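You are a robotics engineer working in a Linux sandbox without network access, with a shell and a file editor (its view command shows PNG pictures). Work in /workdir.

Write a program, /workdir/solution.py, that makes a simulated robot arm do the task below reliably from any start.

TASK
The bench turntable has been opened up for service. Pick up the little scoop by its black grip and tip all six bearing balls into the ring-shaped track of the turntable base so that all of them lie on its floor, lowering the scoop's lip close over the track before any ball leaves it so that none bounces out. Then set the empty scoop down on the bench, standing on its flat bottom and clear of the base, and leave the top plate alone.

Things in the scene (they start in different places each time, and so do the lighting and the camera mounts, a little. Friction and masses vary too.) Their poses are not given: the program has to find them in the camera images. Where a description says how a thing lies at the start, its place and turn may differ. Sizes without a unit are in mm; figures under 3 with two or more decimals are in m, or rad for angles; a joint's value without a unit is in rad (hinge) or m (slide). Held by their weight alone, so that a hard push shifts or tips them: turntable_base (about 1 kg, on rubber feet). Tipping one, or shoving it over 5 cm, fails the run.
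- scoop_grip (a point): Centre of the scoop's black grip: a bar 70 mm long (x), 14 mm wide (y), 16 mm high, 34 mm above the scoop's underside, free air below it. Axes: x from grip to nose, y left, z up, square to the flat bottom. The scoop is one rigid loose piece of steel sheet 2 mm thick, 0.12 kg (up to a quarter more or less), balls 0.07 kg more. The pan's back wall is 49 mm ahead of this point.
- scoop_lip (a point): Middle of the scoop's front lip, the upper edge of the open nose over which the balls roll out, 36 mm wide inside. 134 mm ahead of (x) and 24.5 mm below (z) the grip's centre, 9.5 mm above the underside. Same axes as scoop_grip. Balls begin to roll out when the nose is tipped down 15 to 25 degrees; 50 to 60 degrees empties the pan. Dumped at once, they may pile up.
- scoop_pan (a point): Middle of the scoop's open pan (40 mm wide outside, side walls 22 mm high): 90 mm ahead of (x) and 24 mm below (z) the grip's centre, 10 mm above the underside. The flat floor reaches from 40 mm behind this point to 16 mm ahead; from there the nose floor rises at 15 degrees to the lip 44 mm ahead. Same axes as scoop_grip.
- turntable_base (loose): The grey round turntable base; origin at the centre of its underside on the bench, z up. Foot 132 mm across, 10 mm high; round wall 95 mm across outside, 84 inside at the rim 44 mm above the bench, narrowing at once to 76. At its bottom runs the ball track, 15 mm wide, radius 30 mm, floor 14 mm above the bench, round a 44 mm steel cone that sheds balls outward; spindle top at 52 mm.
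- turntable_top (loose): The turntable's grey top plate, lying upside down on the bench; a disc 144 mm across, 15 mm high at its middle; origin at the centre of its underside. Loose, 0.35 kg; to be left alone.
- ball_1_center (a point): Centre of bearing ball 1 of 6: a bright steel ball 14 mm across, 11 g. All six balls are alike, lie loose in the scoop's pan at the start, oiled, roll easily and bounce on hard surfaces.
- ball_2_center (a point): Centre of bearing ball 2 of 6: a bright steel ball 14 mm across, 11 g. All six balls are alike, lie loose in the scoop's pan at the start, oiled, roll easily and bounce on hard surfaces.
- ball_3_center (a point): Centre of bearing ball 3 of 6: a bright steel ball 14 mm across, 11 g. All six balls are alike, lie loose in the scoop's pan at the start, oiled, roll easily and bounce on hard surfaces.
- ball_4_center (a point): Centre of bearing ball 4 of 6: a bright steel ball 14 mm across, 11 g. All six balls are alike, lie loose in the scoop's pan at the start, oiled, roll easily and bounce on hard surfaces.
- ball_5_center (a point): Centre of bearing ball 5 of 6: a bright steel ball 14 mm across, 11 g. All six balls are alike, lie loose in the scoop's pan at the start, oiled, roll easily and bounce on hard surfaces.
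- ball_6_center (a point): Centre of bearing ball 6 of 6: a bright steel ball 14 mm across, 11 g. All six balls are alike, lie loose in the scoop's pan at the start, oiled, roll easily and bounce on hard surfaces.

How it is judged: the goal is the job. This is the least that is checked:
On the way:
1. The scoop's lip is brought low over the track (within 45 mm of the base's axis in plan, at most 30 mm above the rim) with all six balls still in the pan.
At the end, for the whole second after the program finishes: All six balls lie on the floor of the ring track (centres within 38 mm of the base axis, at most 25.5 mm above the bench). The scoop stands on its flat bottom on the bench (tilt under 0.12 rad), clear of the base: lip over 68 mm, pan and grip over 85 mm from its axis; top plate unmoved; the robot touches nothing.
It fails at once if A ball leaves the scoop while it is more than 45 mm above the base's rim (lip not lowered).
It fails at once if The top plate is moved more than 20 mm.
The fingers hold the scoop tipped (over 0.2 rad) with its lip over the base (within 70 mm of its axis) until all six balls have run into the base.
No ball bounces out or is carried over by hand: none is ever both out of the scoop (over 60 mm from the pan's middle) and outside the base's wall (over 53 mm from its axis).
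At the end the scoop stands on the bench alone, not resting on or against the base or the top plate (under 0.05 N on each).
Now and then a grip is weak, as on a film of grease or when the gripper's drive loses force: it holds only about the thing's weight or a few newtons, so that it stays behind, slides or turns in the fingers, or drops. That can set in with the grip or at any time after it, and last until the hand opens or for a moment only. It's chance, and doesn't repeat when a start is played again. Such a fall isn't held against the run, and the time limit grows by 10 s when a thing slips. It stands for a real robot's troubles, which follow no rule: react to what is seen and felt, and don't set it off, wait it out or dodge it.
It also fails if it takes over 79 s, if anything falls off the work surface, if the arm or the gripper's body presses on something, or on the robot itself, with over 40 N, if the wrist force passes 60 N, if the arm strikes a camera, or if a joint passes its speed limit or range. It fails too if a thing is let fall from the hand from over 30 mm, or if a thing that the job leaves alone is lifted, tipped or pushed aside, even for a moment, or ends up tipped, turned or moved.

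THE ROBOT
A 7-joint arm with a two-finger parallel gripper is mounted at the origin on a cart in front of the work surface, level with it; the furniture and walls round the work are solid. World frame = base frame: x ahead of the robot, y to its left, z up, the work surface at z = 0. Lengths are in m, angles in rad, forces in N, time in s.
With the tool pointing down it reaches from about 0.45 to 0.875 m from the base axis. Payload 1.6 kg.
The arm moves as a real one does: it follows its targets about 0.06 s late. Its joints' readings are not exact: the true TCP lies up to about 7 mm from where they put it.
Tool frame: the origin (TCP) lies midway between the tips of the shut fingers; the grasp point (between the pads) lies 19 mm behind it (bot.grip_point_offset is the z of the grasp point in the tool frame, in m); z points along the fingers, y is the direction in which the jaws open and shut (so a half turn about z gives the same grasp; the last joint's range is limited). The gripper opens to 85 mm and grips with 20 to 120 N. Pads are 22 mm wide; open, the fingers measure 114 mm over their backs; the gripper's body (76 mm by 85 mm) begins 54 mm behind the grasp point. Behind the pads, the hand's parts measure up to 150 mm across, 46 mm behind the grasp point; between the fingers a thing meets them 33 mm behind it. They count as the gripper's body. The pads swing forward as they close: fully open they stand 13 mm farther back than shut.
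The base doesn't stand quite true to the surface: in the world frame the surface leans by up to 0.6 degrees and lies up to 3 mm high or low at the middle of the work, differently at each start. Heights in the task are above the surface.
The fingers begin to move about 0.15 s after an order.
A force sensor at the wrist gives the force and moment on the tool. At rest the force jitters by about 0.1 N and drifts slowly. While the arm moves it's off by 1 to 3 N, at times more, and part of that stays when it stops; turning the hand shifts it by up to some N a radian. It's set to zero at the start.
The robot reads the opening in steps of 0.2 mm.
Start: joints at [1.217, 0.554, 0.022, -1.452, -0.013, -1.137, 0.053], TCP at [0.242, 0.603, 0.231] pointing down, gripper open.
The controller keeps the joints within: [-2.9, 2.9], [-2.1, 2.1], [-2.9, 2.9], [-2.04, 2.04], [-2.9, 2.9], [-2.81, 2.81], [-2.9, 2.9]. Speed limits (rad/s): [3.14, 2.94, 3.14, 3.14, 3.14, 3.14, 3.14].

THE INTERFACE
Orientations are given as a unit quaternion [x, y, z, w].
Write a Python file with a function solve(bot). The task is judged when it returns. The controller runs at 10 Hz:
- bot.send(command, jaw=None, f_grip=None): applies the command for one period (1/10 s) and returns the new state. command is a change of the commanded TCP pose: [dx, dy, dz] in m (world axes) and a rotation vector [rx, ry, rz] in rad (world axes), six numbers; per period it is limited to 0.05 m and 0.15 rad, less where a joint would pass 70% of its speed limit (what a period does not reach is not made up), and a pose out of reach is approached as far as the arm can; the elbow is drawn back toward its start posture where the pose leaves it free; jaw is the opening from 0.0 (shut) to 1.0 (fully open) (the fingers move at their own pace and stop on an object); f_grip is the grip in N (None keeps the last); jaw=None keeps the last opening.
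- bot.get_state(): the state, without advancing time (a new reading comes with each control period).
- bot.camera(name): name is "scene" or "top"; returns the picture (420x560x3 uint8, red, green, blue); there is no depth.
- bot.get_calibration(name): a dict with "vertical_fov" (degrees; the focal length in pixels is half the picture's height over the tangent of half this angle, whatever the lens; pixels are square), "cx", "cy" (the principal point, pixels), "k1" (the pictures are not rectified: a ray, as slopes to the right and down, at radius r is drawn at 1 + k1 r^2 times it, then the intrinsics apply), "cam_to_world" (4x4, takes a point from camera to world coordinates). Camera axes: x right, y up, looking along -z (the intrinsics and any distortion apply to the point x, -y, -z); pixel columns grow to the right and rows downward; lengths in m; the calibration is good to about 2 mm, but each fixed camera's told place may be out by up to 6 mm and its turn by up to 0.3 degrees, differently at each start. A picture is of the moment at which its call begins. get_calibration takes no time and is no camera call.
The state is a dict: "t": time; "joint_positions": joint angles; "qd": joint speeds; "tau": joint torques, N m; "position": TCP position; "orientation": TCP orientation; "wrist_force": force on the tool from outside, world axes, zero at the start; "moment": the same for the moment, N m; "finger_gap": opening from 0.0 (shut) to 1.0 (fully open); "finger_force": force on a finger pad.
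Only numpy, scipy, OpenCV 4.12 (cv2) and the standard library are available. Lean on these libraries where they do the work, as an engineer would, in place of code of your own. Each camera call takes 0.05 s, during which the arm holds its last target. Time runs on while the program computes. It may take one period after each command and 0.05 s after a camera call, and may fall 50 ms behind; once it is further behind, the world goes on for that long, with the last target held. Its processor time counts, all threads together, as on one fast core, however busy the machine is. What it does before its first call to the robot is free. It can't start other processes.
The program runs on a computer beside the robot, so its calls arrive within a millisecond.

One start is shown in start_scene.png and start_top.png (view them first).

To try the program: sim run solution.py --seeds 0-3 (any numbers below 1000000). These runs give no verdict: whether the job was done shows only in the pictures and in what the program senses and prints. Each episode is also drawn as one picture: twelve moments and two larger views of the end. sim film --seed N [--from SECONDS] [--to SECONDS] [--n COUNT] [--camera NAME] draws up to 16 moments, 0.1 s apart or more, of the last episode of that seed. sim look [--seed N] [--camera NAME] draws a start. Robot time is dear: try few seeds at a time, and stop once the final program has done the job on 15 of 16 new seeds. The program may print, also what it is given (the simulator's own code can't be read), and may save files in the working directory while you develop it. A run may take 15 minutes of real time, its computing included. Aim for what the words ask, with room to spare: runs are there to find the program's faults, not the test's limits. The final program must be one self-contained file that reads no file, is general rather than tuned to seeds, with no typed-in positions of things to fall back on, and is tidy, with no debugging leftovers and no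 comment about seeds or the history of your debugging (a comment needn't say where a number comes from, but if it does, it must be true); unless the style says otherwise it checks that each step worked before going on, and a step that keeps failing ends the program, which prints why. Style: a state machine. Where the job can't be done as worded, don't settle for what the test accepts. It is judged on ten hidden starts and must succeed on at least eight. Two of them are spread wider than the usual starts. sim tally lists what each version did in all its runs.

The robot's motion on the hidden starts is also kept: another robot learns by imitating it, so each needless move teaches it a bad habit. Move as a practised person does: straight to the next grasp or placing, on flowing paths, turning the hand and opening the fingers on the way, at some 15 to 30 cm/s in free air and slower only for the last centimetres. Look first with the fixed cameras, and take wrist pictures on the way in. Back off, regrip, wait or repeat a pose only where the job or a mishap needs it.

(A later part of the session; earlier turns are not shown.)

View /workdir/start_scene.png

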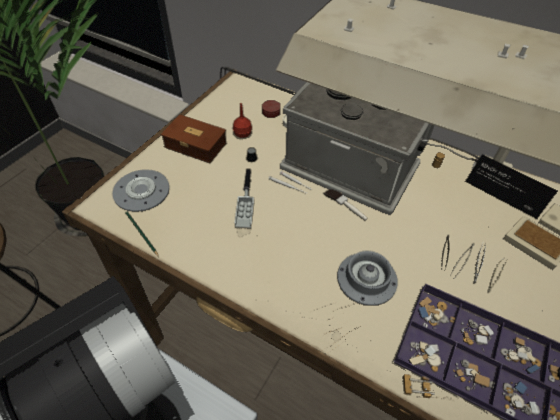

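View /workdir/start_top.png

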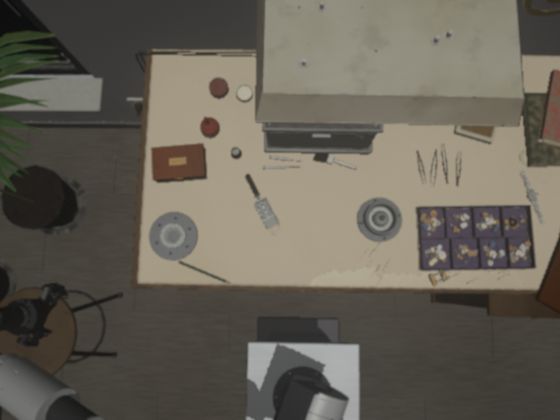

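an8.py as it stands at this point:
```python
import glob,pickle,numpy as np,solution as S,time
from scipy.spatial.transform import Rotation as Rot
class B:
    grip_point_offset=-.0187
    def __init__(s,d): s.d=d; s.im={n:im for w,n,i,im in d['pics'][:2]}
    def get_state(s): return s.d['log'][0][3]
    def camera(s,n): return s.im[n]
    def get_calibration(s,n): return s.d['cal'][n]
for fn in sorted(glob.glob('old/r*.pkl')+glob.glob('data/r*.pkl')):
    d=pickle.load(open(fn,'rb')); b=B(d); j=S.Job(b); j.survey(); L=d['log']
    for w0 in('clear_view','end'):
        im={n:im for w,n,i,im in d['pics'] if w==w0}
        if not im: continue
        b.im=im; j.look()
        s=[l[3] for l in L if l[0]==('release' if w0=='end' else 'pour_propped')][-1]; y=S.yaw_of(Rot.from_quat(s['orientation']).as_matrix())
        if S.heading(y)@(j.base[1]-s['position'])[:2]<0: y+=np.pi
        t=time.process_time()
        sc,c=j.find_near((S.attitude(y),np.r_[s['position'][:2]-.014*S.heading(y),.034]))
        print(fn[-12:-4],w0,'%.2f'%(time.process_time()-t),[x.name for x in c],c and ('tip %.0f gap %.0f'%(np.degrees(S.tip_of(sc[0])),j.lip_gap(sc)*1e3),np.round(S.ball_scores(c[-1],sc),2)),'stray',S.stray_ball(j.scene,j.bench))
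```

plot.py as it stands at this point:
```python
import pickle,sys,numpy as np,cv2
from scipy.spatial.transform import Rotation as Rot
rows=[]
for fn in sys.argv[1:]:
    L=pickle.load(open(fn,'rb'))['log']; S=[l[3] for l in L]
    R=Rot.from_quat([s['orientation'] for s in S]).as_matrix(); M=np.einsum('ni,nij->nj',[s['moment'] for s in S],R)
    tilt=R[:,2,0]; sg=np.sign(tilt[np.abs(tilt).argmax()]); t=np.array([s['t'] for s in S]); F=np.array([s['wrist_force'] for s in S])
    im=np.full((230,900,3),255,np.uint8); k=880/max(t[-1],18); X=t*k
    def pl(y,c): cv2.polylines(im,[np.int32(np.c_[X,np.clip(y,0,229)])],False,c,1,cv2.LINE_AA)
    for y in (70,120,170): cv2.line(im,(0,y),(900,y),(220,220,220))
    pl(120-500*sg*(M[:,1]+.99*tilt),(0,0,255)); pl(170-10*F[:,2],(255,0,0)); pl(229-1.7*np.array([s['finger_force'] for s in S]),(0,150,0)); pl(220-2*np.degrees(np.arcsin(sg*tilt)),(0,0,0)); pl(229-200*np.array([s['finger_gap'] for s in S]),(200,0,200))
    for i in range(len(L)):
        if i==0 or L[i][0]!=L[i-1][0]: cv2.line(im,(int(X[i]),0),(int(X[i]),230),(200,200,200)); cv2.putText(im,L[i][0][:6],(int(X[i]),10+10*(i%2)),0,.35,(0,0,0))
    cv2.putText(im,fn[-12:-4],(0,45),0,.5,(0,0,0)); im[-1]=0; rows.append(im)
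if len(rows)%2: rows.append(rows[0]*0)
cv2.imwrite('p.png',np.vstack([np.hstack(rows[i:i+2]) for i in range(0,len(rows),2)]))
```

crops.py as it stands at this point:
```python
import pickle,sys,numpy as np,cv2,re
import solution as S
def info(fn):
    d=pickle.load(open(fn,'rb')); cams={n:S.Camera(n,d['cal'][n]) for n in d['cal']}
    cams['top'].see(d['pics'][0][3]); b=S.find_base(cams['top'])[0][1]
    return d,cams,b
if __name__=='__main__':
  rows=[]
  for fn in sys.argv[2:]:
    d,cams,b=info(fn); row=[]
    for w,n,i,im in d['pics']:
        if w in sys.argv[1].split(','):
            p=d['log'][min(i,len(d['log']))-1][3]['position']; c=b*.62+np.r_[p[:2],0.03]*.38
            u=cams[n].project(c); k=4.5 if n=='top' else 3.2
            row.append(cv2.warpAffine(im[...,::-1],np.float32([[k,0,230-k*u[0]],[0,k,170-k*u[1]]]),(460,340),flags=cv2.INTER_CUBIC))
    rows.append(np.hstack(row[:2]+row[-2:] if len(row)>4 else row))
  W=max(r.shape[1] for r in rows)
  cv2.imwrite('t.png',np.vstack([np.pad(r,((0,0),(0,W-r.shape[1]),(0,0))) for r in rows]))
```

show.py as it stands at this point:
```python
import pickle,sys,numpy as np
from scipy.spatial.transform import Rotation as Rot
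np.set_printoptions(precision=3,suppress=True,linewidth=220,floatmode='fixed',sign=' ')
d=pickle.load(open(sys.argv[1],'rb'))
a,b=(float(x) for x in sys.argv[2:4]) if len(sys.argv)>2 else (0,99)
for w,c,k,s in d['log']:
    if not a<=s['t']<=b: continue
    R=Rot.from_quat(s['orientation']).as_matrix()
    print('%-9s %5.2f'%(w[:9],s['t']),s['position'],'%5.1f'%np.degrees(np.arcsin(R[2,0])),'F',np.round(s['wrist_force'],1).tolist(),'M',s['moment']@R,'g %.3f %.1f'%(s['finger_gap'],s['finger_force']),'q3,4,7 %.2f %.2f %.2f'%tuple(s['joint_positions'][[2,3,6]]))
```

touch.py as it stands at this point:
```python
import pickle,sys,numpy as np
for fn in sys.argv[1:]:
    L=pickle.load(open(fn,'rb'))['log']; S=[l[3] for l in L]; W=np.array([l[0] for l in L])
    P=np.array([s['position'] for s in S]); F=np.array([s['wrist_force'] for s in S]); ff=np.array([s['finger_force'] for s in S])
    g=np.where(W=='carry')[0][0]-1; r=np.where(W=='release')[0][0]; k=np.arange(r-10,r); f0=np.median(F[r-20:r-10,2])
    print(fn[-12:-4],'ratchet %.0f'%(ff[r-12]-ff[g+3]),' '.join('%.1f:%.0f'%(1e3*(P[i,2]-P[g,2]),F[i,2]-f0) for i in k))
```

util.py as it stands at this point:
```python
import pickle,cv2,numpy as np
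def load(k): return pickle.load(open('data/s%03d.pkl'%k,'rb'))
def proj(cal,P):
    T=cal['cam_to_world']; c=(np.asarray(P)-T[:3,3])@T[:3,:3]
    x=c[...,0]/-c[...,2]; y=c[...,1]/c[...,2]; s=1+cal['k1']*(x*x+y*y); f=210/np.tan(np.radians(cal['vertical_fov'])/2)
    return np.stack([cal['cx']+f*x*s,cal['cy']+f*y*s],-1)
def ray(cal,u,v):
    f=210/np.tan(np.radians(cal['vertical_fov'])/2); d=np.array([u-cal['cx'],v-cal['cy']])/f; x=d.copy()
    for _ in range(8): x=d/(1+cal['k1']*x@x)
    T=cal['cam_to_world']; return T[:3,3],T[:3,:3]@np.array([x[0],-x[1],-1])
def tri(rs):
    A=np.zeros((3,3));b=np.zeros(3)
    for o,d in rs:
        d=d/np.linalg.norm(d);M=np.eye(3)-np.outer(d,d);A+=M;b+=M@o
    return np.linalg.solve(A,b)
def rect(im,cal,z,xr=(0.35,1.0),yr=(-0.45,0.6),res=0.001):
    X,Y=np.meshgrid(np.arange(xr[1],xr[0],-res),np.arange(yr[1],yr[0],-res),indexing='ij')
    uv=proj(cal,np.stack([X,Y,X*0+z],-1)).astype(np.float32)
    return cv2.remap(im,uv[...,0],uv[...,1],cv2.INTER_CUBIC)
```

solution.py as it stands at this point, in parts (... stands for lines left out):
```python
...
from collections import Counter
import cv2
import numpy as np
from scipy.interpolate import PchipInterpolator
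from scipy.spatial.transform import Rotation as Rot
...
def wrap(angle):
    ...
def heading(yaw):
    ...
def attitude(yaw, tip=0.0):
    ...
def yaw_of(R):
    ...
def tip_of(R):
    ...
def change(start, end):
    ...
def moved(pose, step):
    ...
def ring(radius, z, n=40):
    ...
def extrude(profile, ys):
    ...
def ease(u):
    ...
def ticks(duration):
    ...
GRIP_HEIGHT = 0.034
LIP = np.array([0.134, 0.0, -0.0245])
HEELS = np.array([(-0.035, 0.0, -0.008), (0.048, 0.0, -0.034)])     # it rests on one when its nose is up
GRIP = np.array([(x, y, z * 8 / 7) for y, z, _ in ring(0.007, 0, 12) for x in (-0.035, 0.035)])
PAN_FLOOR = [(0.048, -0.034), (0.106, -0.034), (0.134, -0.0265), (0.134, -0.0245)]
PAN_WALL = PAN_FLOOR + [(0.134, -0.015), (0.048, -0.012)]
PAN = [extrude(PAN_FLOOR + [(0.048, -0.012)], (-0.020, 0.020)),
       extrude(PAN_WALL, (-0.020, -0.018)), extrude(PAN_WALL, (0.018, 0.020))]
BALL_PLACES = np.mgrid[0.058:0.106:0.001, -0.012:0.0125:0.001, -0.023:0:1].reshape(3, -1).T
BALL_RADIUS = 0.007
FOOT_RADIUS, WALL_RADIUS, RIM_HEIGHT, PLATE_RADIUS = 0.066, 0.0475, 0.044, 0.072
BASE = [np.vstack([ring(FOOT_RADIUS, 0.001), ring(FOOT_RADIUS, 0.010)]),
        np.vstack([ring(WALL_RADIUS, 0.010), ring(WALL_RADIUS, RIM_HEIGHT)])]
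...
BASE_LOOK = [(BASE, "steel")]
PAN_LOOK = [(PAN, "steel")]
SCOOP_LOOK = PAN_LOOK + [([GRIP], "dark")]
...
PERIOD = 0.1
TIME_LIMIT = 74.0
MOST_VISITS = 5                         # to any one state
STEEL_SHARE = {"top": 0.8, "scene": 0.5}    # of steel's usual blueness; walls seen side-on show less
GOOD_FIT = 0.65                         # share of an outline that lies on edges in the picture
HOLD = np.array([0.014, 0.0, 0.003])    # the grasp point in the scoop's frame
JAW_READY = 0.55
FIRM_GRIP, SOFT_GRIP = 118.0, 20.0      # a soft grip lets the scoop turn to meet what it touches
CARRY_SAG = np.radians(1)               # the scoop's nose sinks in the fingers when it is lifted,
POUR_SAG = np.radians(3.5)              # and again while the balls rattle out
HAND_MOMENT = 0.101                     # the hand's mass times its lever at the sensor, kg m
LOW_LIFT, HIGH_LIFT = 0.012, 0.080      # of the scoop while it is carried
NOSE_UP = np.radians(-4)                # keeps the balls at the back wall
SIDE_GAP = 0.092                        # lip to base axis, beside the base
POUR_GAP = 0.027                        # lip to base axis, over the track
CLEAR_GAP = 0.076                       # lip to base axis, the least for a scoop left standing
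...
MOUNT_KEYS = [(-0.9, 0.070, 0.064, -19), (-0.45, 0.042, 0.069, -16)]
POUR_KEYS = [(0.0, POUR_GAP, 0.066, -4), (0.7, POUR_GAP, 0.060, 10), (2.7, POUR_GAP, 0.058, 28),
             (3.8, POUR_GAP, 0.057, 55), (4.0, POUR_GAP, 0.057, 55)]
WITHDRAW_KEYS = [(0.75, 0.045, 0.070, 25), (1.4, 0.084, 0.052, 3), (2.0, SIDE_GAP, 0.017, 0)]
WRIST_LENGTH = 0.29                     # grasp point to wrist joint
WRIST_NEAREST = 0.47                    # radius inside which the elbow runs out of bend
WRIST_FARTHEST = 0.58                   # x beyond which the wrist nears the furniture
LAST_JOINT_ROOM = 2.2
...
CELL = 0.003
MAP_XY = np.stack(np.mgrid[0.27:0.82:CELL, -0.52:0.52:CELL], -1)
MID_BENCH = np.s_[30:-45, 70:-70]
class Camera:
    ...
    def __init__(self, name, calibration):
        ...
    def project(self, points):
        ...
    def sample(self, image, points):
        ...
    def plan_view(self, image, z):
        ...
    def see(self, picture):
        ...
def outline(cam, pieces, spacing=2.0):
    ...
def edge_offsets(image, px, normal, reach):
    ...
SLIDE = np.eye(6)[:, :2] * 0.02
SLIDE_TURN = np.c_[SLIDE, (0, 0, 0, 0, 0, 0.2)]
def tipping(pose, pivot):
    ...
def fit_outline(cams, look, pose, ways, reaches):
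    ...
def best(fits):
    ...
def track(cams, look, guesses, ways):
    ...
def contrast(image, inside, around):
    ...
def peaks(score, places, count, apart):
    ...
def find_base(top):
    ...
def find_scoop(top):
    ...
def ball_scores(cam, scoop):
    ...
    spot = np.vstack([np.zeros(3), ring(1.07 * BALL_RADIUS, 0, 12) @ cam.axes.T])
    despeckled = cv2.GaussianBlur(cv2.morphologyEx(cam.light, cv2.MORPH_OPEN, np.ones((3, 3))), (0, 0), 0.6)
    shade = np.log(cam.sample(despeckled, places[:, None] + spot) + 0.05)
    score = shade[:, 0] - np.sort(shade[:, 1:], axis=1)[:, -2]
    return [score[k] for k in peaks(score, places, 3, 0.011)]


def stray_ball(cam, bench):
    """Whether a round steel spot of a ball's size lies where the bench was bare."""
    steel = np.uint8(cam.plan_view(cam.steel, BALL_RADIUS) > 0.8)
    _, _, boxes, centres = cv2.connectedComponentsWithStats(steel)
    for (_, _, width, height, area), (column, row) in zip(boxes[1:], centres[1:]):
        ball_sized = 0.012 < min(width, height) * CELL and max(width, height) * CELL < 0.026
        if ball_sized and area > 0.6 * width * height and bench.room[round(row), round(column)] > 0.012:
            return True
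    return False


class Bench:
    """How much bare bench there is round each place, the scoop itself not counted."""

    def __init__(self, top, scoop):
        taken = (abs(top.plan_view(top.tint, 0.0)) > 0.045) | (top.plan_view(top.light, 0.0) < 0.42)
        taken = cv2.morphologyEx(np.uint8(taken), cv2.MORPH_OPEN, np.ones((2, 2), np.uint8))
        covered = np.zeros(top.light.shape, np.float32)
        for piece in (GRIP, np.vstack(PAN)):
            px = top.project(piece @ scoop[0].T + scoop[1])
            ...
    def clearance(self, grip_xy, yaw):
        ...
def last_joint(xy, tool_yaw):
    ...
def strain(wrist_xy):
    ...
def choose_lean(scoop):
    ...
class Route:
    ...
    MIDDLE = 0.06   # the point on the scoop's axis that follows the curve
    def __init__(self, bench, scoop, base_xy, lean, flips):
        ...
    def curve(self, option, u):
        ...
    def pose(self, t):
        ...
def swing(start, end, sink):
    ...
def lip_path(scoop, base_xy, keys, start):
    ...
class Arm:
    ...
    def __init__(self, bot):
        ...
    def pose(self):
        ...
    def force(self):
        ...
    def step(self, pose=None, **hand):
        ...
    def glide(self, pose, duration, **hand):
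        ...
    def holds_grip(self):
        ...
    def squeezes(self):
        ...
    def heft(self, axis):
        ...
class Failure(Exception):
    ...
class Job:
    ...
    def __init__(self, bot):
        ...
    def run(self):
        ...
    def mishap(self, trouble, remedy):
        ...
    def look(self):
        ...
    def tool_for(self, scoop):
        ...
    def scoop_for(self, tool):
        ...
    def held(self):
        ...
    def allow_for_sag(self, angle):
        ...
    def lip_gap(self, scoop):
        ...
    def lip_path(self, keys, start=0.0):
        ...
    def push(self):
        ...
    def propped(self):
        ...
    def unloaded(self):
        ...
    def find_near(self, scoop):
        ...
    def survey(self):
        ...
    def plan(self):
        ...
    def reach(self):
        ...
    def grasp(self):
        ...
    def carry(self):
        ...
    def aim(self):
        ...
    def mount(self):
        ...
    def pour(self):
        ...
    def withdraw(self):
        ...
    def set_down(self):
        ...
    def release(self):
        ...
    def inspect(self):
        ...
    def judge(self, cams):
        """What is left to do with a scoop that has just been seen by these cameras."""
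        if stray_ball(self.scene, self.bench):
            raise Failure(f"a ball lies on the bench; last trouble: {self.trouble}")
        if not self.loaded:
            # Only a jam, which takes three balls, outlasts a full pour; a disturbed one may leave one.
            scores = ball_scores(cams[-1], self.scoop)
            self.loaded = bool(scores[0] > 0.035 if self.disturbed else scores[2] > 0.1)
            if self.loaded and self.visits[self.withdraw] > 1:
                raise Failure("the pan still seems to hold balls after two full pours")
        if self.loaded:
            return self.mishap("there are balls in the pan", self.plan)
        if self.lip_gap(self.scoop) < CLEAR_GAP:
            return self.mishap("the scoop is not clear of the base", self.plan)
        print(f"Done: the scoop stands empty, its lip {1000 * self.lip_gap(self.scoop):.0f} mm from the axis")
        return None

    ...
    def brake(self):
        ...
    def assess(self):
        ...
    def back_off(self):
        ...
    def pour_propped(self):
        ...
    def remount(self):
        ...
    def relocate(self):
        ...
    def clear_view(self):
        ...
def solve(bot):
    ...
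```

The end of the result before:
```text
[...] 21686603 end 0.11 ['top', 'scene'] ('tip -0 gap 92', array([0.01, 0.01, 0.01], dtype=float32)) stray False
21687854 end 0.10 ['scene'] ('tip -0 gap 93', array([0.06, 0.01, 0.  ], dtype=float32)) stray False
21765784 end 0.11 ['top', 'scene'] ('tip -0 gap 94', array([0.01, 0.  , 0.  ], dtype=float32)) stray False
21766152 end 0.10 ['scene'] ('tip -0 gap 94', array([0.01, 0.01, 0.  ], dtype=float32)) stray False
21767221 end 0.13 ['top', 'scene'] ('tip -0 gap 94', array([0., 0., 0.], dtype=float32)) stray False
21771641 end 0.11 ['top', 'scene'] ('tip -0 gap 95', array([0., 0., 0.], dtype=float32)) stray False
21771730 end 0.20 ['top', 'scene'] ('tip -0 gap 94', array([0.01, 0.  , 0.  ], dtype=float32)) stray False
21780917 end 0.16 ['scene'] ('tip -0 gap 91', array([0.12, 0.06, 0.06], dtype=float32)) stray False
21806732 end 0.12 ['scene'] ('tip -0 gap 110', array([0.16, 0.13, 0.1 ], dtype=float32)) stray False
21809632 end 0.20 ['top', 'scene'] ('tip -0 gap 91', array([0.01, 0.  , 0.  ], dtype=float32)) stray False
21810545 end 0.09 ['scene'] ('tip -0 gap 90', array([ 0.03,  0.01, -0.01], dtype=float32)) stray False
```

```bash
cd /workdir; cat > an9.py <<'E'
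exec(open('an8.py').read().split('for fn in')[0])
import cv2
T=[]
for fn in ('data/r21845247.pkl','old/r21681412.pkl'):
    d=pickle.load(open(fn,'rb')); b=B(d); j=S.Job(b); j.survey(); b.im={n:im for w,n,i,im in d['pics'] if w=='end'}; j.look()
    st=j.scene.plan_view(j.scene.steel,.007)
    n,_,bx,c=cv2.connectedComponentsWithStats(np.uint8(st>.8))
    for x,cc in zip(bx[1:],c[1:]):
        r=j.bench.room[round(cc[1]),round(cc[0])]
        if 8<x[4]<200 and r>.01: print(fn,x,r)
    T.append(np.hstack([j.scene.plan_view(b.im['scene'],.007)[...,::-1],cv2.cvtColor(np.uint8(st*255),cv2.COLOR_GRAY2BGR)]))
cv2.imwrite('t.png',cv2.resize(np.vstack(T),None,fx=2.5,fy=2.5))
E
python3 an9.py
```

View /workdir/t.png

```text
data/r21845247.pkl [136  24   3   3   9] 0.033
data/r21845247.pkl [196  99   6  10  20] 0.087
data/r21845247.pkl [120 105   4   5  14] 0.06713489
data/r21845247.pkl [125 108   4   4  13] 0.069
old/r21681412.pkl [245 149   7   8  38] 0.021
old/r21681412.pkl [142 173  20  11  85] 0.012
old/r21681412.pkl [160 174  10  10  30] 0.012
```

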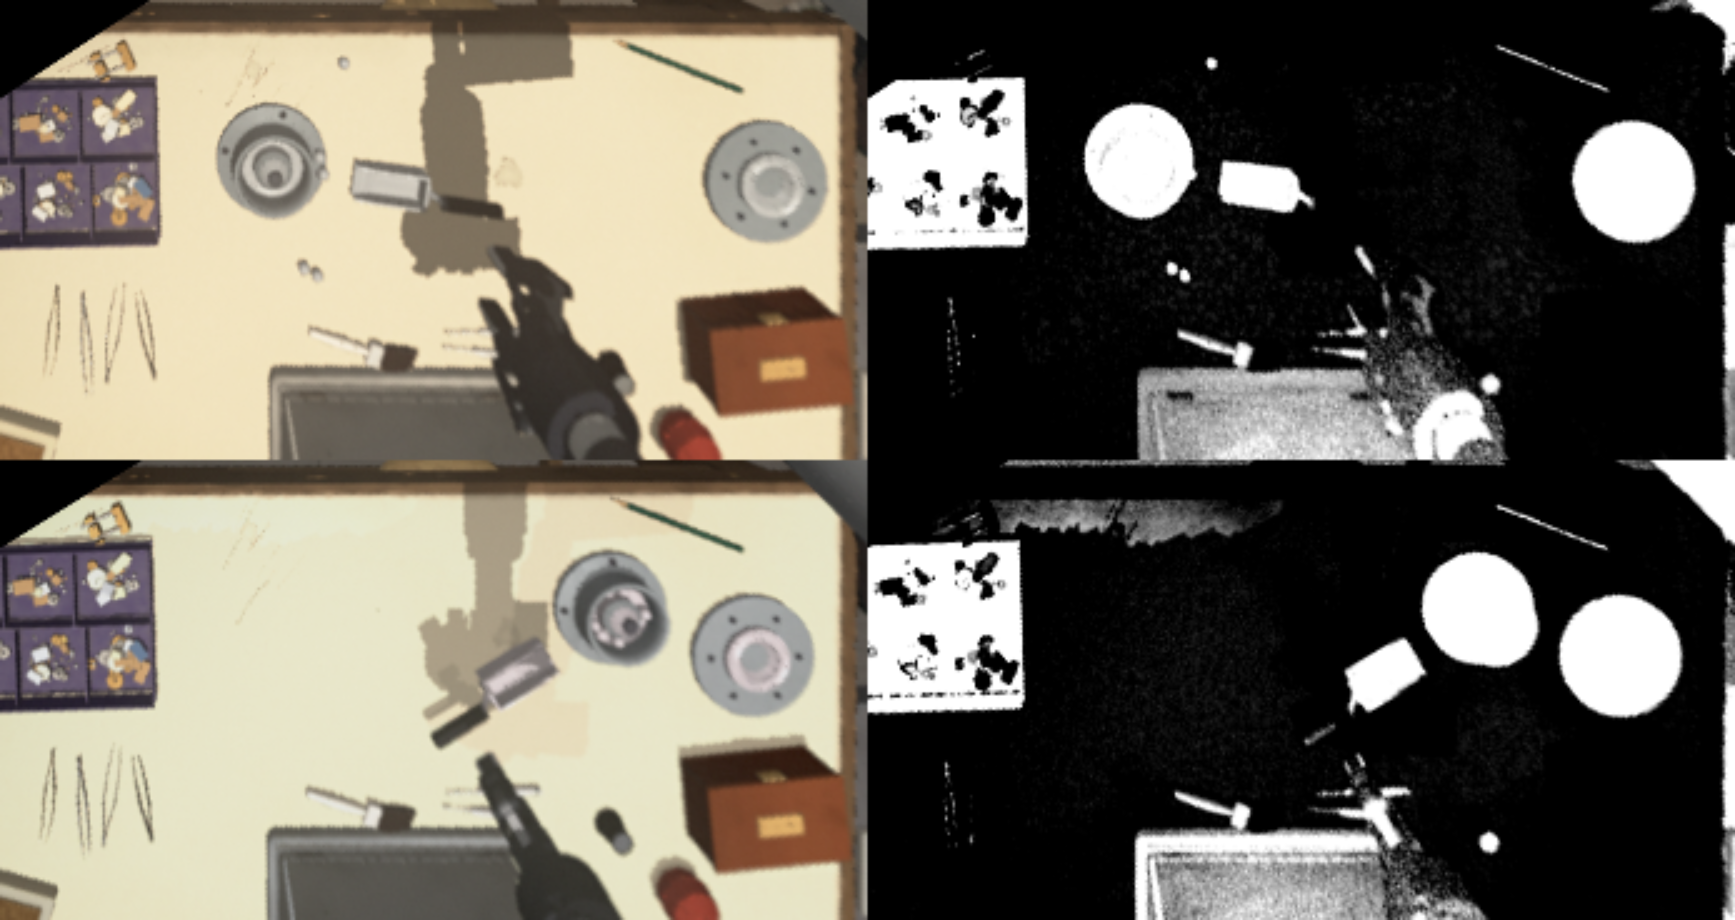

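```bash
cd /workdir; python3 - <<'E'
s=open('solution.py').read()
def between(a,b,new):
    global s
    i=s.index(a); j=s.index(b,i); s=s[:i]+new+s[j:]
def rep(a,b):
    global s
    assert a in s,a
    s=s.replace(a,b)
between("def stray_ball","\n\nclass Bench",'''def stray_ball(cam, bench):
    """Whether a round steel spot of a ball's size lies in the open, where the bench was bare."""
    steel = np.uint8(cam.plan_view(cam.steel, BALL_RADIUS) > 0.8)
    open_bench = (bench.room > 0.012) & (cv2.blur(cam.plan_view(cam.light, 0.0), (11, 11)) > 0.85)
    _, _, boxes, centres = cv2.connectedComponentsWithStats(steel)
    return any(3 <= min(width, height) and max(width, height) <= 6 and area > 0.65 * width * height
               and open_bench[round(row), round(column)]
               for (_, _, width, height, area), (column, row) in zip(boxes[1:], centres[1:]))
''')
x='''        if stray_ball(self.scene, self.bench):
            raise Failure(f"a ball lies on the bench; last trouble: {self.trouble}")
'''
rep(x,""); rep('        print(f"Done',x+'        print(f"Done')
open('solution.py','w').write(s)
E
OMP_NUM_THREADS=1 python3 an8.py | grep True; cat > faults.txt <<'E'
{18:('pour',4,.19,2,0),22:('mount',5,.1635,999,0),23:('mount',13,.1635,999,0),2:('pour',9,.1635,999,1)}
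E
mv data/r*.pkl old/; for s in 2 18 22-23; do sh gof.sh $s | grep -v drawn; done;  python3 plot.py data/r*.pkl; python3 crops.py relocate,assess,end data/r*.pkl
```

View /workdir/p.png

View /workdir/t.png

```text
21845247 end 0.13 ['top', 'scene'] ('tip -0 gap 100', array([0.02, 0.  , 0.  ], dtype=float32)) stray True
seed 2: ran (17.16 s, 0.06 s of it while the program computed)
  peaks (forces smoothed over 0.04 s; joint_speed as a share of its limit): {'wrist_N': 3.92, 'joint_speed': 0.33}
  printed:
    DBG plan [0.502 0.2   0.   ] [ 0.508 -0.208  0.034] [71. 30.  0.] [0. 0.] 0.012
    FAULT ('pour', 9, 0.1635, 999, 1)
    DBG aim [ 0.0007  0.0001 -0.0001] ['scene'] -2.9 0.89
    Done: the scoop stands empty, its lip 87 mm from the axis
    REC /workdir/data/r21870467.pkl
1 run
seed 18: ran (31.62 s, 0.52 s of it while the program computed)
  peaks (forces smoothed over 0.04 s; joint_speed as a share of its limit): {'wrist_N': 25.55, 'joint_speed': 0.34}
  printed:
    DBG plan [ 0.461 -0.196  0.   ] [0.515 0.178 0.034] [172.  90.   0.] [0. 0.] 0.012
    FAULT ('pour', 4, 0.19, 2, 0)
    DBG aim [0.0019 0.0092 0.0013] ['top', 'scene'] -0.1 0.94
    8.4 s: the scoop slipped while pouring; going on with pour_propped
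    8.7 s: the scoop is no longer in the fingers; going on with clear_view
    12.9 s: there are balls in the pan; going on with plan
    DBG plan [ 0.461 -0.196  0.   ] [ 0.481 -0.001  0.029] [-94.   0.   0.] [0. 0.] 0.012
    17.5 s: the scoop slipped while carried; going on with brake
    DBG plan [ 0.461 -0.196  0.   ] [0.478 0.006 0.034] [-94.   0.   0.] [0. 0.] 0.012
    DBG aim [-0.0005 -0.0003  0.0007] ['top', 'scene'] -0.7 0.96
    Done: the scoop stands empty, its lip 91 mm from the axis
    REC /workdir/data/r21883364.pkl
1 run
seed 22: ran (23.01 s, 0.11 s of it while the program computed)
  peaks (forces smoothed over 0.04 s; joint_speed as a share of its limit): {'wrist_N': 16.82, 'joint_speed': 0.37}
  printed:
    DBG plan [ 0.525 -0.196  0.   ] [0.568 0.066 0.034] [  81. -160.    0.] [0. 0.] 0.012
    FAULT ('mount', 5, 0.1635, 999, 0)
    DBG aim [-0.0094  0.0057  0.0004] ['top', 'scene'] 2.8 0.93
    7.9 s: the scoop slipped on its way over the rim; going on with assess
    DBG plan [ 0.525 -0.196  0.   ] [0.483 0.026 0.034] [-78.   0.   0.] [0. 0.] 0.012
    DBG aim [ 0.0012 -0.0004  0.0005] ['top', 'scene'] 1.0 0.93
    Done: the scoop stands empty, its lip 91 mm from the axis
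    REC /workdir/data/r21893686.pkl
seed 23: ran (19.39 s, 0.09 s of it while the program computed)
  peaks (forces smoothed over 0.04 s; joint_speed as a share of its limit): {'wrist_N': 6.46, 'joint_speed': 0.52}
  printed:
    DBG plan [0.51  0.212 0.   ] [ 0.478 -0.148  0.034] [-54. 140.   0.] [0. 0.] 0.012
    FAULT ('mount', 13, 0.1635, 999, 0)
    DBG aim [0.0022 0.0091 0.0011] ['scene'] -2.2 0.82
    9.1 s: the scoop slipped on its way over the rim; going on with assess
    Done: the scoop stands empty, its lip 92 mm from the axis
    REC /workdir/data/r21891597.pkl
2 run
```

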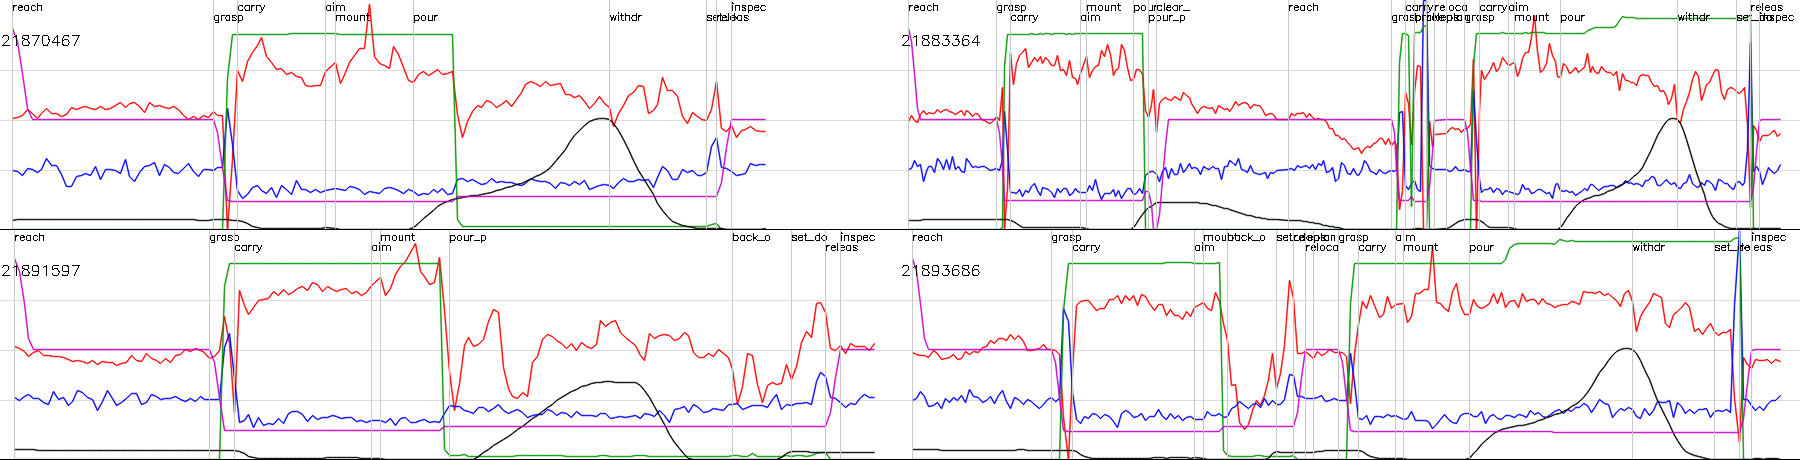

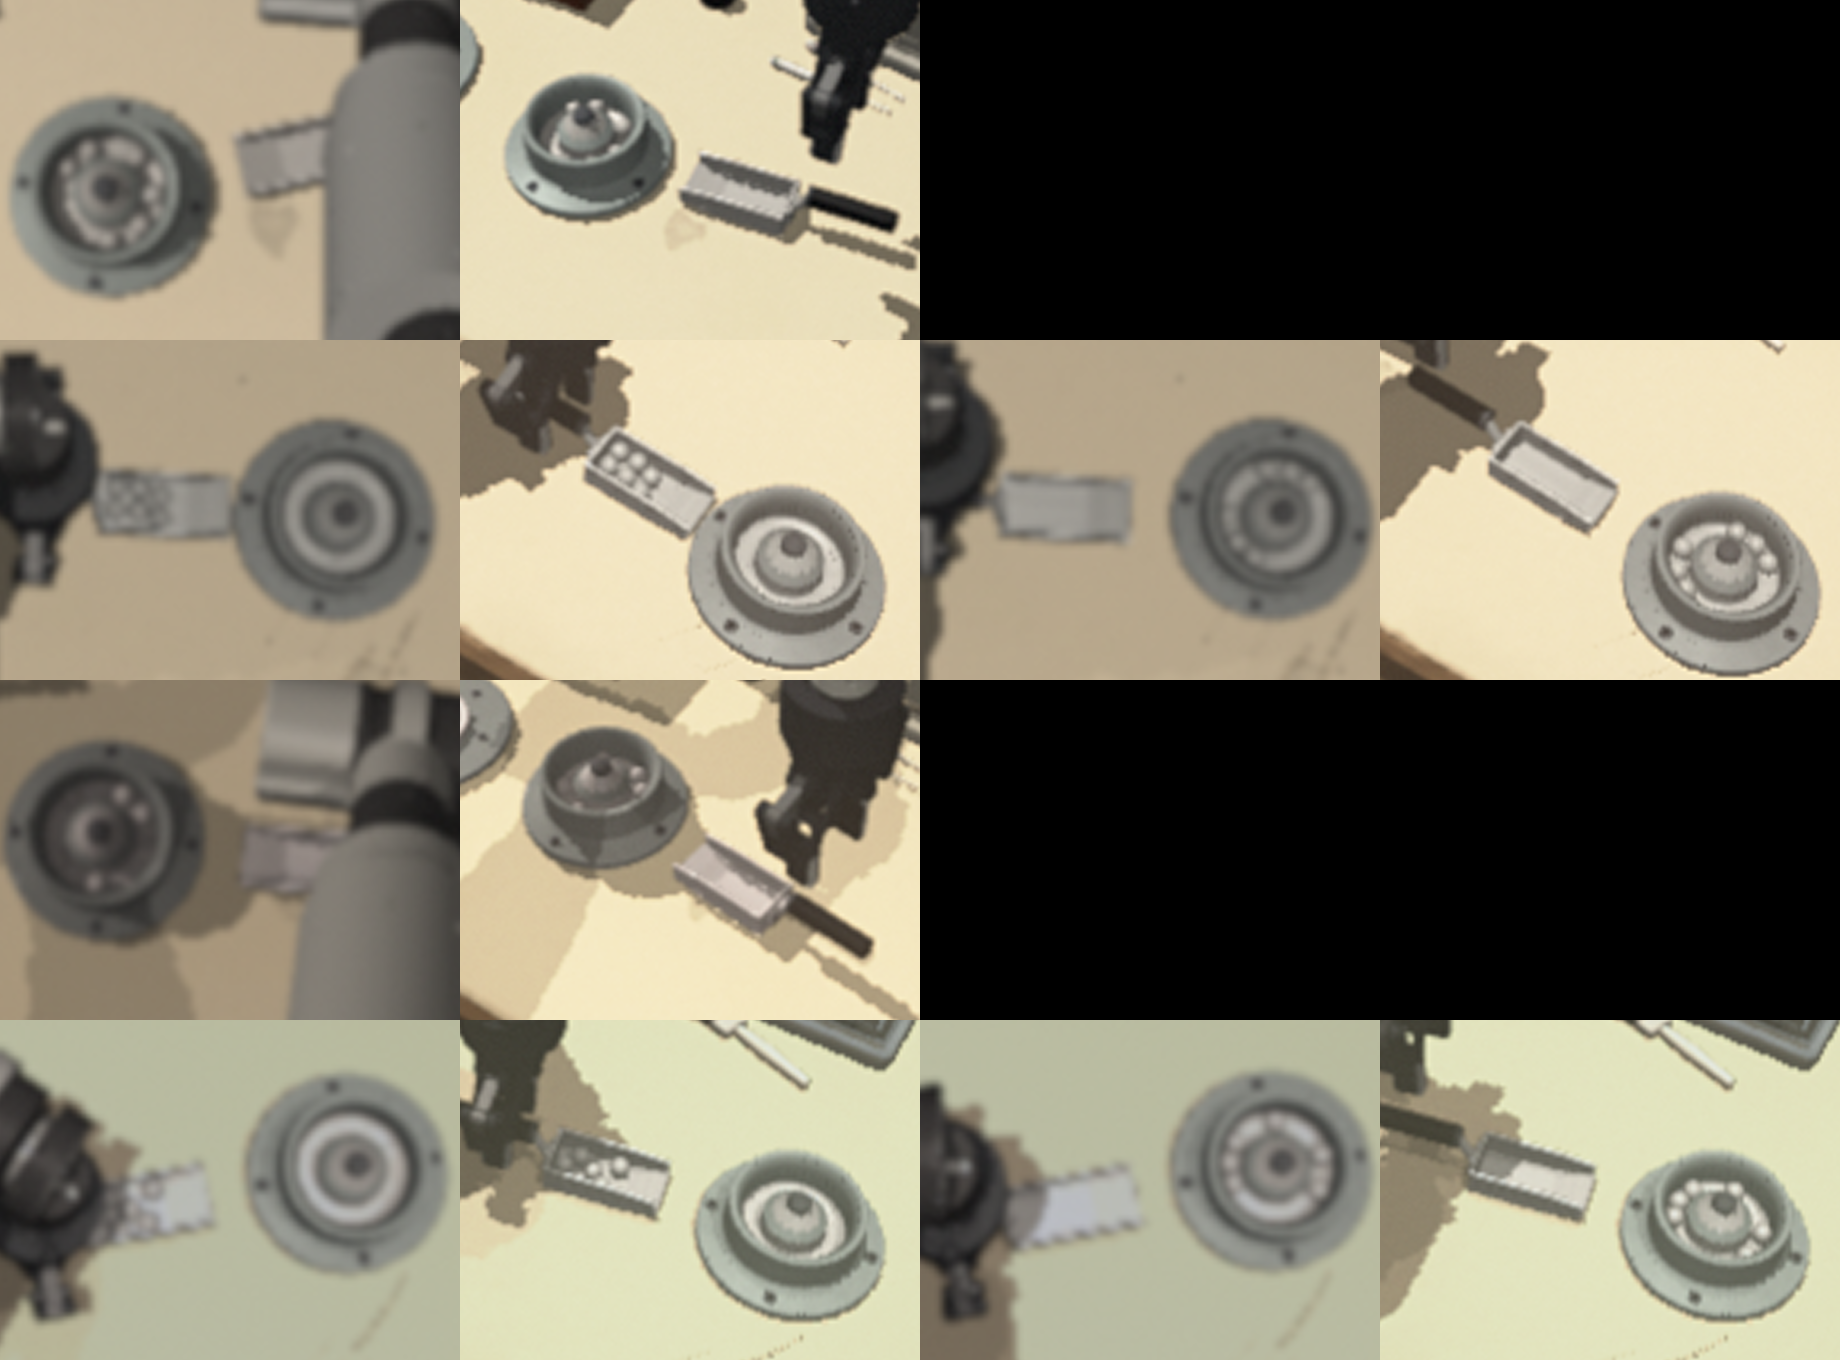

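```bash
cd /workdir; python3 show.py data/r21883364.pkl 17.2 18.6 | cut -c1-110; python3 touch.py data/r21893686.pkl; python3 show.py data/r21893686.pkl 20.6 21.8 | cut -c1-110;  cat > an10.py <<'E'
import glob,pickle,numpy as np
from scipy.spatial.transform import Rotation as Rot
np.set_printoptions(precision=2,suppress=True,linewidth=220)
for fn in sorted(glob.glob('old/r218*.pkl')+glob.glob('data/r*.pkl')):
    L=pickle.load(open(fn,'rb'))['log']; Q=np.array([l[3]['joint_positions'] for l in L]); P=np.array([l[3]['position'] for l in L]); R=Rot.from_quat([l[3]['orientation'] for l in L]).as_matrix()
    Wr=P-.3085*R[:,:,2]; print(fn[-12:-4],np.abs(Q).max(0),'wrist x %.3f r %.3f'%(Wr[:,0].max(),np.hypot(*Wr[:,:2].T).min()))
L=pickle.load(open('data/r21870467.pkl','rb'))['log']
for w in dict.fromkeys(l[0] for l in L):
    print(w,np.array([np.linalg.norm(l[1][:3])*1e3 for l in L if l[0]==w]).round().astype(int),np.array([np.degrees(np.linalg.norm(l[1][3:]))*10 for l in L if l[0]==w]).round().astype(int))
E
python3 an10.py
cat > an11.py <<'E'
from util import load
import solution as S, numpy as np, cv2
d=load(0); top=S.Camera('top',d['top_cal']); top.see(d['top'][0]); sc=S.find_scoop(top)[0]; b0=S.find_base(top)[0][1]
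B=S.Bench(top,sc); free0=(B.room>0)|(np.linalg.norm(S.MAP_XY-b0[:2],axis=-1)<.08)
rng=np.random.default_rng(1); res=[];T=[]
def mk(f): B.room=cv2.distanceTransform(np.uint8(f),cv2.DIST_L2,5)*S.CELL
while len(res)<500:
    b=np.array([rng.uniform(.39,.62),rng.uniform(-.27,.28)]); y=rng.uniform(-np.pi,np.pi); g=np.array([rng.uniform(.40,.62),rng.uniform(-.27,.28)])-.07*S.heading(y)
    if min(np.hypot(*b),np.hypot(*g))<.42: continue
    mk(free0); c=np.rint((b-S.MAP_XY[0,0])/S.CELL).astype(int)
    if B.room[c[0],c[1]]<.072: continue
    f=free0&(np.linalg.norm(S.MAP_XY-b,axis=-1)>.067); mk(f)
    if B.clearance(g,np.array(y)).min()<.003: continue
    s=(S.attitude(y),np.r_[g,.034]); lean=S.choose_lean(s); r=S.Route(B,s,b,lean,(0,np.pi))
    G,Y=r.curve(r.option,np.linspace(0,1,25)); ah=.29*np.sin(lean)
    w=np.vstack([G+(.014+ah)*S.heading(Y),b+(np.linspace(-.28,.17,10)[:,None]+ah)*S.heading(Y[-1])])
    sw=np.unwrap(S.last_joint(G,Y)); tw=abs(S.last_joint(g,y+r.flip)+sw-sw[0]).max()
    res.append([r.lift>.02,r.duration,w[:,0].max(),np.hypot(*w.T).min(),tw,B.clearance(G[-1],Y[-1]).min(),np.degrees(lean),abs(S.wrap(Y[-1]-np.arctan2(b[1],b[0])))])
    if (r.lift>.02 or r.duration>3.8 or w[:,0].max()>.625 or np.hypot(*w.T).min()<.4) and len(T)<20:
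        im=cv2.cvtColor(np.uint8(np.where(f,200,60)),cv2.COLOR_GRAY2BGR)
        for i,(a,bb) in enumerate(zip(G[::3],Y[::3])):
            F=lambda x:tuple(int(v) for v in ((a+x*S.heading(bb)-S.MAP_XY[0,0])/S.CELL)[::-1])
            cv2.line(im,F(-.035),F(.134),(0,0,255) if i else (0,160,0),1+(i==0));cv2.circle(im,F(.12),6,(255,0,0))
        T.append(cv2.putText(im[::-1,::-1].copy(),' '.join('%.2f'%x for x in res[-1][:5]),(5,20),0,.5,(0,120,255),2))
res=np.array(res,float); np.set_printoptions(precision=3,suppress=True); print(res.mean(0)); print(np.percentile(res,[0,2,50,98,100],axis=0))
T+=[T[0]*0]*(-len(T)%4); cv2.imwrite('t.png',np.vstack([np.hstack(T[i:i+4]) for i in range(0,len(T),4)]))
E
python3 an11.py
```

View /workdir/t.png

```text
grasp     17.21 [ 0.479 -0.023  0.015]  -5.9 F [-0.3, 0.6, 5.8] M [ 0.049 -0.039  0.014] g 0.141 115.1 q3,4,7 
carry     17.31 [ 0.479 -0.023  0.016]  -5.9 F [0.2, -0.4, -1.6] M [-0.025  0.157 -0.012] g 0.141 115.0 q3,4,7
carry     17.41 [ 0.479 -0.023  0.018]  -5.6 F [0.2, -0.4, -2.0] M [ 0.000  0.129 -0.030] g 0.141 114.0 q3,4,7
carry     17.51 [ 0.479 -0.022  0.023]  -4.9 F [0.4, 0.0, -1.3] M [ 0.004  0.036 -0.014] g 0.162 13.1 q3,4,7 -
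brake     17.61 [ 0.480 -0.020  0.027]  -4.5 F [0.3, -0.2, -1.0] M [-0.050  0.131 -0.018] g 0.138 115.4 q3,4,7
brake     17.71 [ 0.479 -0.017  0.025]  -4.4 F [0.1, -0.2, -1.9] M [-0.027  0.186 -0.025] g 0.138 115.6 q3,4,7
brake     17.81 [ 0.478 -0.015  0.022]  -4.5 F [0.1, -0.0, -2.2] M [ 0.004  0.185 -0.004] g 0.138 115.6 q3,4,7
brake     17.91 [ 0.478 -0.014  0.020]  -4.6 F [-1.3, 2.7, 20.0] M [ 0.140 -0.422  0.052] g 0.138 118.9 q3,4,7
release   18.01 [ 0.478 -0.014  0.019]  -4.6 F [-2.2, 2.5, 25.6] M [ 0.252 -0.701  0.085] g 0.138 119.7 q3,4,7
release   18.11 [ 0.478 -0.014  0.019]  -4.6 F [0.0, 0.2, 0.5] M [ 0.017  0.076 -0.019] g 0.206 0.0 q3,4,7 -0.
release   18.21 [ 0.477 -0.014  0.019]  -4.6 F [0.2, -0.6, 0.1] M [-0.001  0.027 -0.015] g 0.381 0.0 q3,4,7 -0
relocate  18.31 [ 0.477 -0.014  0.019]  -4.6 F [0.1, -0.4, 0.1] M [ 0.001  0.049 -0.016] g 0.544 0.0 q3,4,7 -0
21893686 ratchet -114 13.4:1 11.7:1 10.5:0 10.2:1 10.2:1 10.0:1 8.8:1 6.6:1 4.5:1 3.0:4
release   20.61 [ 0.491  0.008  0.018]   4.6 F [0.2, 0.7, 0.1] M [ 0.003 -0.065 -0.018] g 0.203 0.0 q3,4,7 -0.
release   20.71 [ 0.491  0.008  0.017]   4.6 F [0.5, 0.5, 0.0] M [ 0.013 -0.049 -0.018] g 0.376 0.0 q3,4,7 -0.
inspect   20.81 [ 0.490  0.008  0.018]   4.5 F [0.4, 0.3, -0.5] M [ 0.021 -0.042 -0.018] g 0.541 0.0 q3,4,7 -0
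inspect   20.91 [ 0.488  0.009  0.022]   4.4 F [-0.3, 0.7, -1.1] M [-0.017 -0.057 -0.016] g 0.549 0.0 q3,4,7 -
inspect   21.01 [ 0.488  0.009  0.035]   4.5 F [-0.2, 0.4, -0.6] M [ 0.000 -0.057 -0.016] g 0.549 0.0 q3,4,7 -
inspect   21.11 [ 0.489  0.010  0.052]   4.5 F [0.7, 0.4, -1.0] M [ 0.008 -0.056 -0.013] g 0.549 0.0 q3,4,7 -0
inspect   21.21 [ 0.489  0.012  0.070]   4.5 F [0.7, 0.4, -0.5] M [ 0.017 -0.058 -0.023] g 0.549 0.0 q3,4,7 -0
inspect   21.31 [ 0.489  0.013  0.087]   4.5 F [0.2, 0.7, -0.0] M [ 0.009 -0.051 -0.013] g 0.549 0.0 q3,4,7 -0
inspect   21.41 [ 0.489  0.015  0.100]   4.5 F [0.3, 0.7, -0.0] M [ 0.000 -0.059 -0.016] g 0.549 0.0 q3,4,7 -0
inspect   21.51 [ 0.490  0.015  0.107]   4.5 F [0.4, 0.2, 0.4] M [ 0.005 -0.055 -0.020] g 0.549 0.0 q3,4,7 -0.
21870467 [1.22 0.88 0.59 1.88 0.44 1.14 2.25] wrist x 0.576 r 0.529
21883364 [1.22 0.79 0.49 2.03 0.67 1.33 2.47] wrist x 0.528 r 0.473
21891597 [1.22 0.74 0.43 2.04 0.48 1.14 1.98] wrist x 0.548 r 0.452
21893686 [1.22 1.04 0.91 2.   0.84 1.53 1.38] wrist x 0.571 r 0.463
21806732 [1.22 0.72 0.29 2.03 0.57 1.14 2.26] wrist x 0.528 r 0.484
21809632 [1.22 0.73 0.32 1.91 0.76 1.19 2.34] wrist x 0.552 r 0.522
21810545 [1.23 0.95 0.74 1.95 0.43 1.14 2.11] wrist x 0.588 r 0.510
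21839449 [1.22 0.9  0.66 2.04 0.93 1.14 2.32] wrist x 0.574 r 0.432
21840449 [1.22 0.96 0.85 1.96 0.38 1.14 2.04] wrist x 0.578 r 0.483
21841400 [1.22 1.01 0.68 1.99 0.67 1.14 2.1 ] wrist x 0.577 r 0.485
21845247 [1.22 0.8  0.29 2.03 0.69 1.28 2.39] wrist x 0.540 r 0.488
21846522 [1.22 0.9  0.76 2.03 0.37 1.14 2.19] wrist x 0.535 r 0.461
reach [ 2  6 11 15 19 23 26 29 32 35 37 39 41 42 43 43 43 43 42 41 40 38 36 34 32 30 28 27 25 23 22 20 18 17 16 14 12 10  7  4  1] [ 4 11 19 26 33 40 46 52 58 63 68 72 75 78 80 81 82 82 81 80 78 75 72 68 63 58 52 46 40 33 26 19 11  4  0  0  0  0  0  0  0]
grasp [0 0 0 0 0] [0 0 0 0 0]
carry [ 1  3  4  6  9 11 14 16 18 18 18 18 17 15 12  9  6  2] [ 4 10 13 13 14 19 23 26 28 29 29 28 26 23 19 14  9  3]
aim [0] [0]
mount [1 2 3 5 5 6 5 6 7 7 6 5 6 6 6 5] [ 9 23 31 34 31 23  9  2  5  8 10 12 23 30 32 27]
pour [4 4 4 3 3 3 3 2 2 2 2 2 2 1 1 1 1 1 1 1 2 2 2 2 2 2 3 4 5 6 7 7 7 6 6 4 3 1 0 0] [23 23 22 21 19 17 14 10  8  5  4  3  3  4  5  6  7  7  7  7  8  8  9 10 11 12 13 18 24 29 32 34 33 31 27 22 14  5  0  0]
withdraw [ 2  6  9 11 12 12 11 10 13 15 15 14 12  8  7  9  9  8  6  2] [10 28 41 49 53 52 47 39 41 42 40 35 27 15  8  7  6  5  3  1]
set_down [1 1] [0 0]
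release [0 0 0] [0 0 0]
inspect [ 3 10 15 17 17 15 10  3] [0 0 0 0 0 0 0 0]
[0.008 2.203 0.564 0.489 1.487 0.016 1.532 1.414]
[[  0.      1.051   0.465   0.301   0.312   0.007 -12.      0.906]
 [  0.      1.204   0.484   0.422   0.979   0.014  -2.04    1.055]
 [  0.      2.108   0.572   0.482   1.506   0.016   0.      1.415]
 [  0.      3.317   0.629   0.575   2.05    0.018  12.      1.828]
 [  1.      3.585   0.646   0.606   2.13    0.018  12.      2.688]]
```

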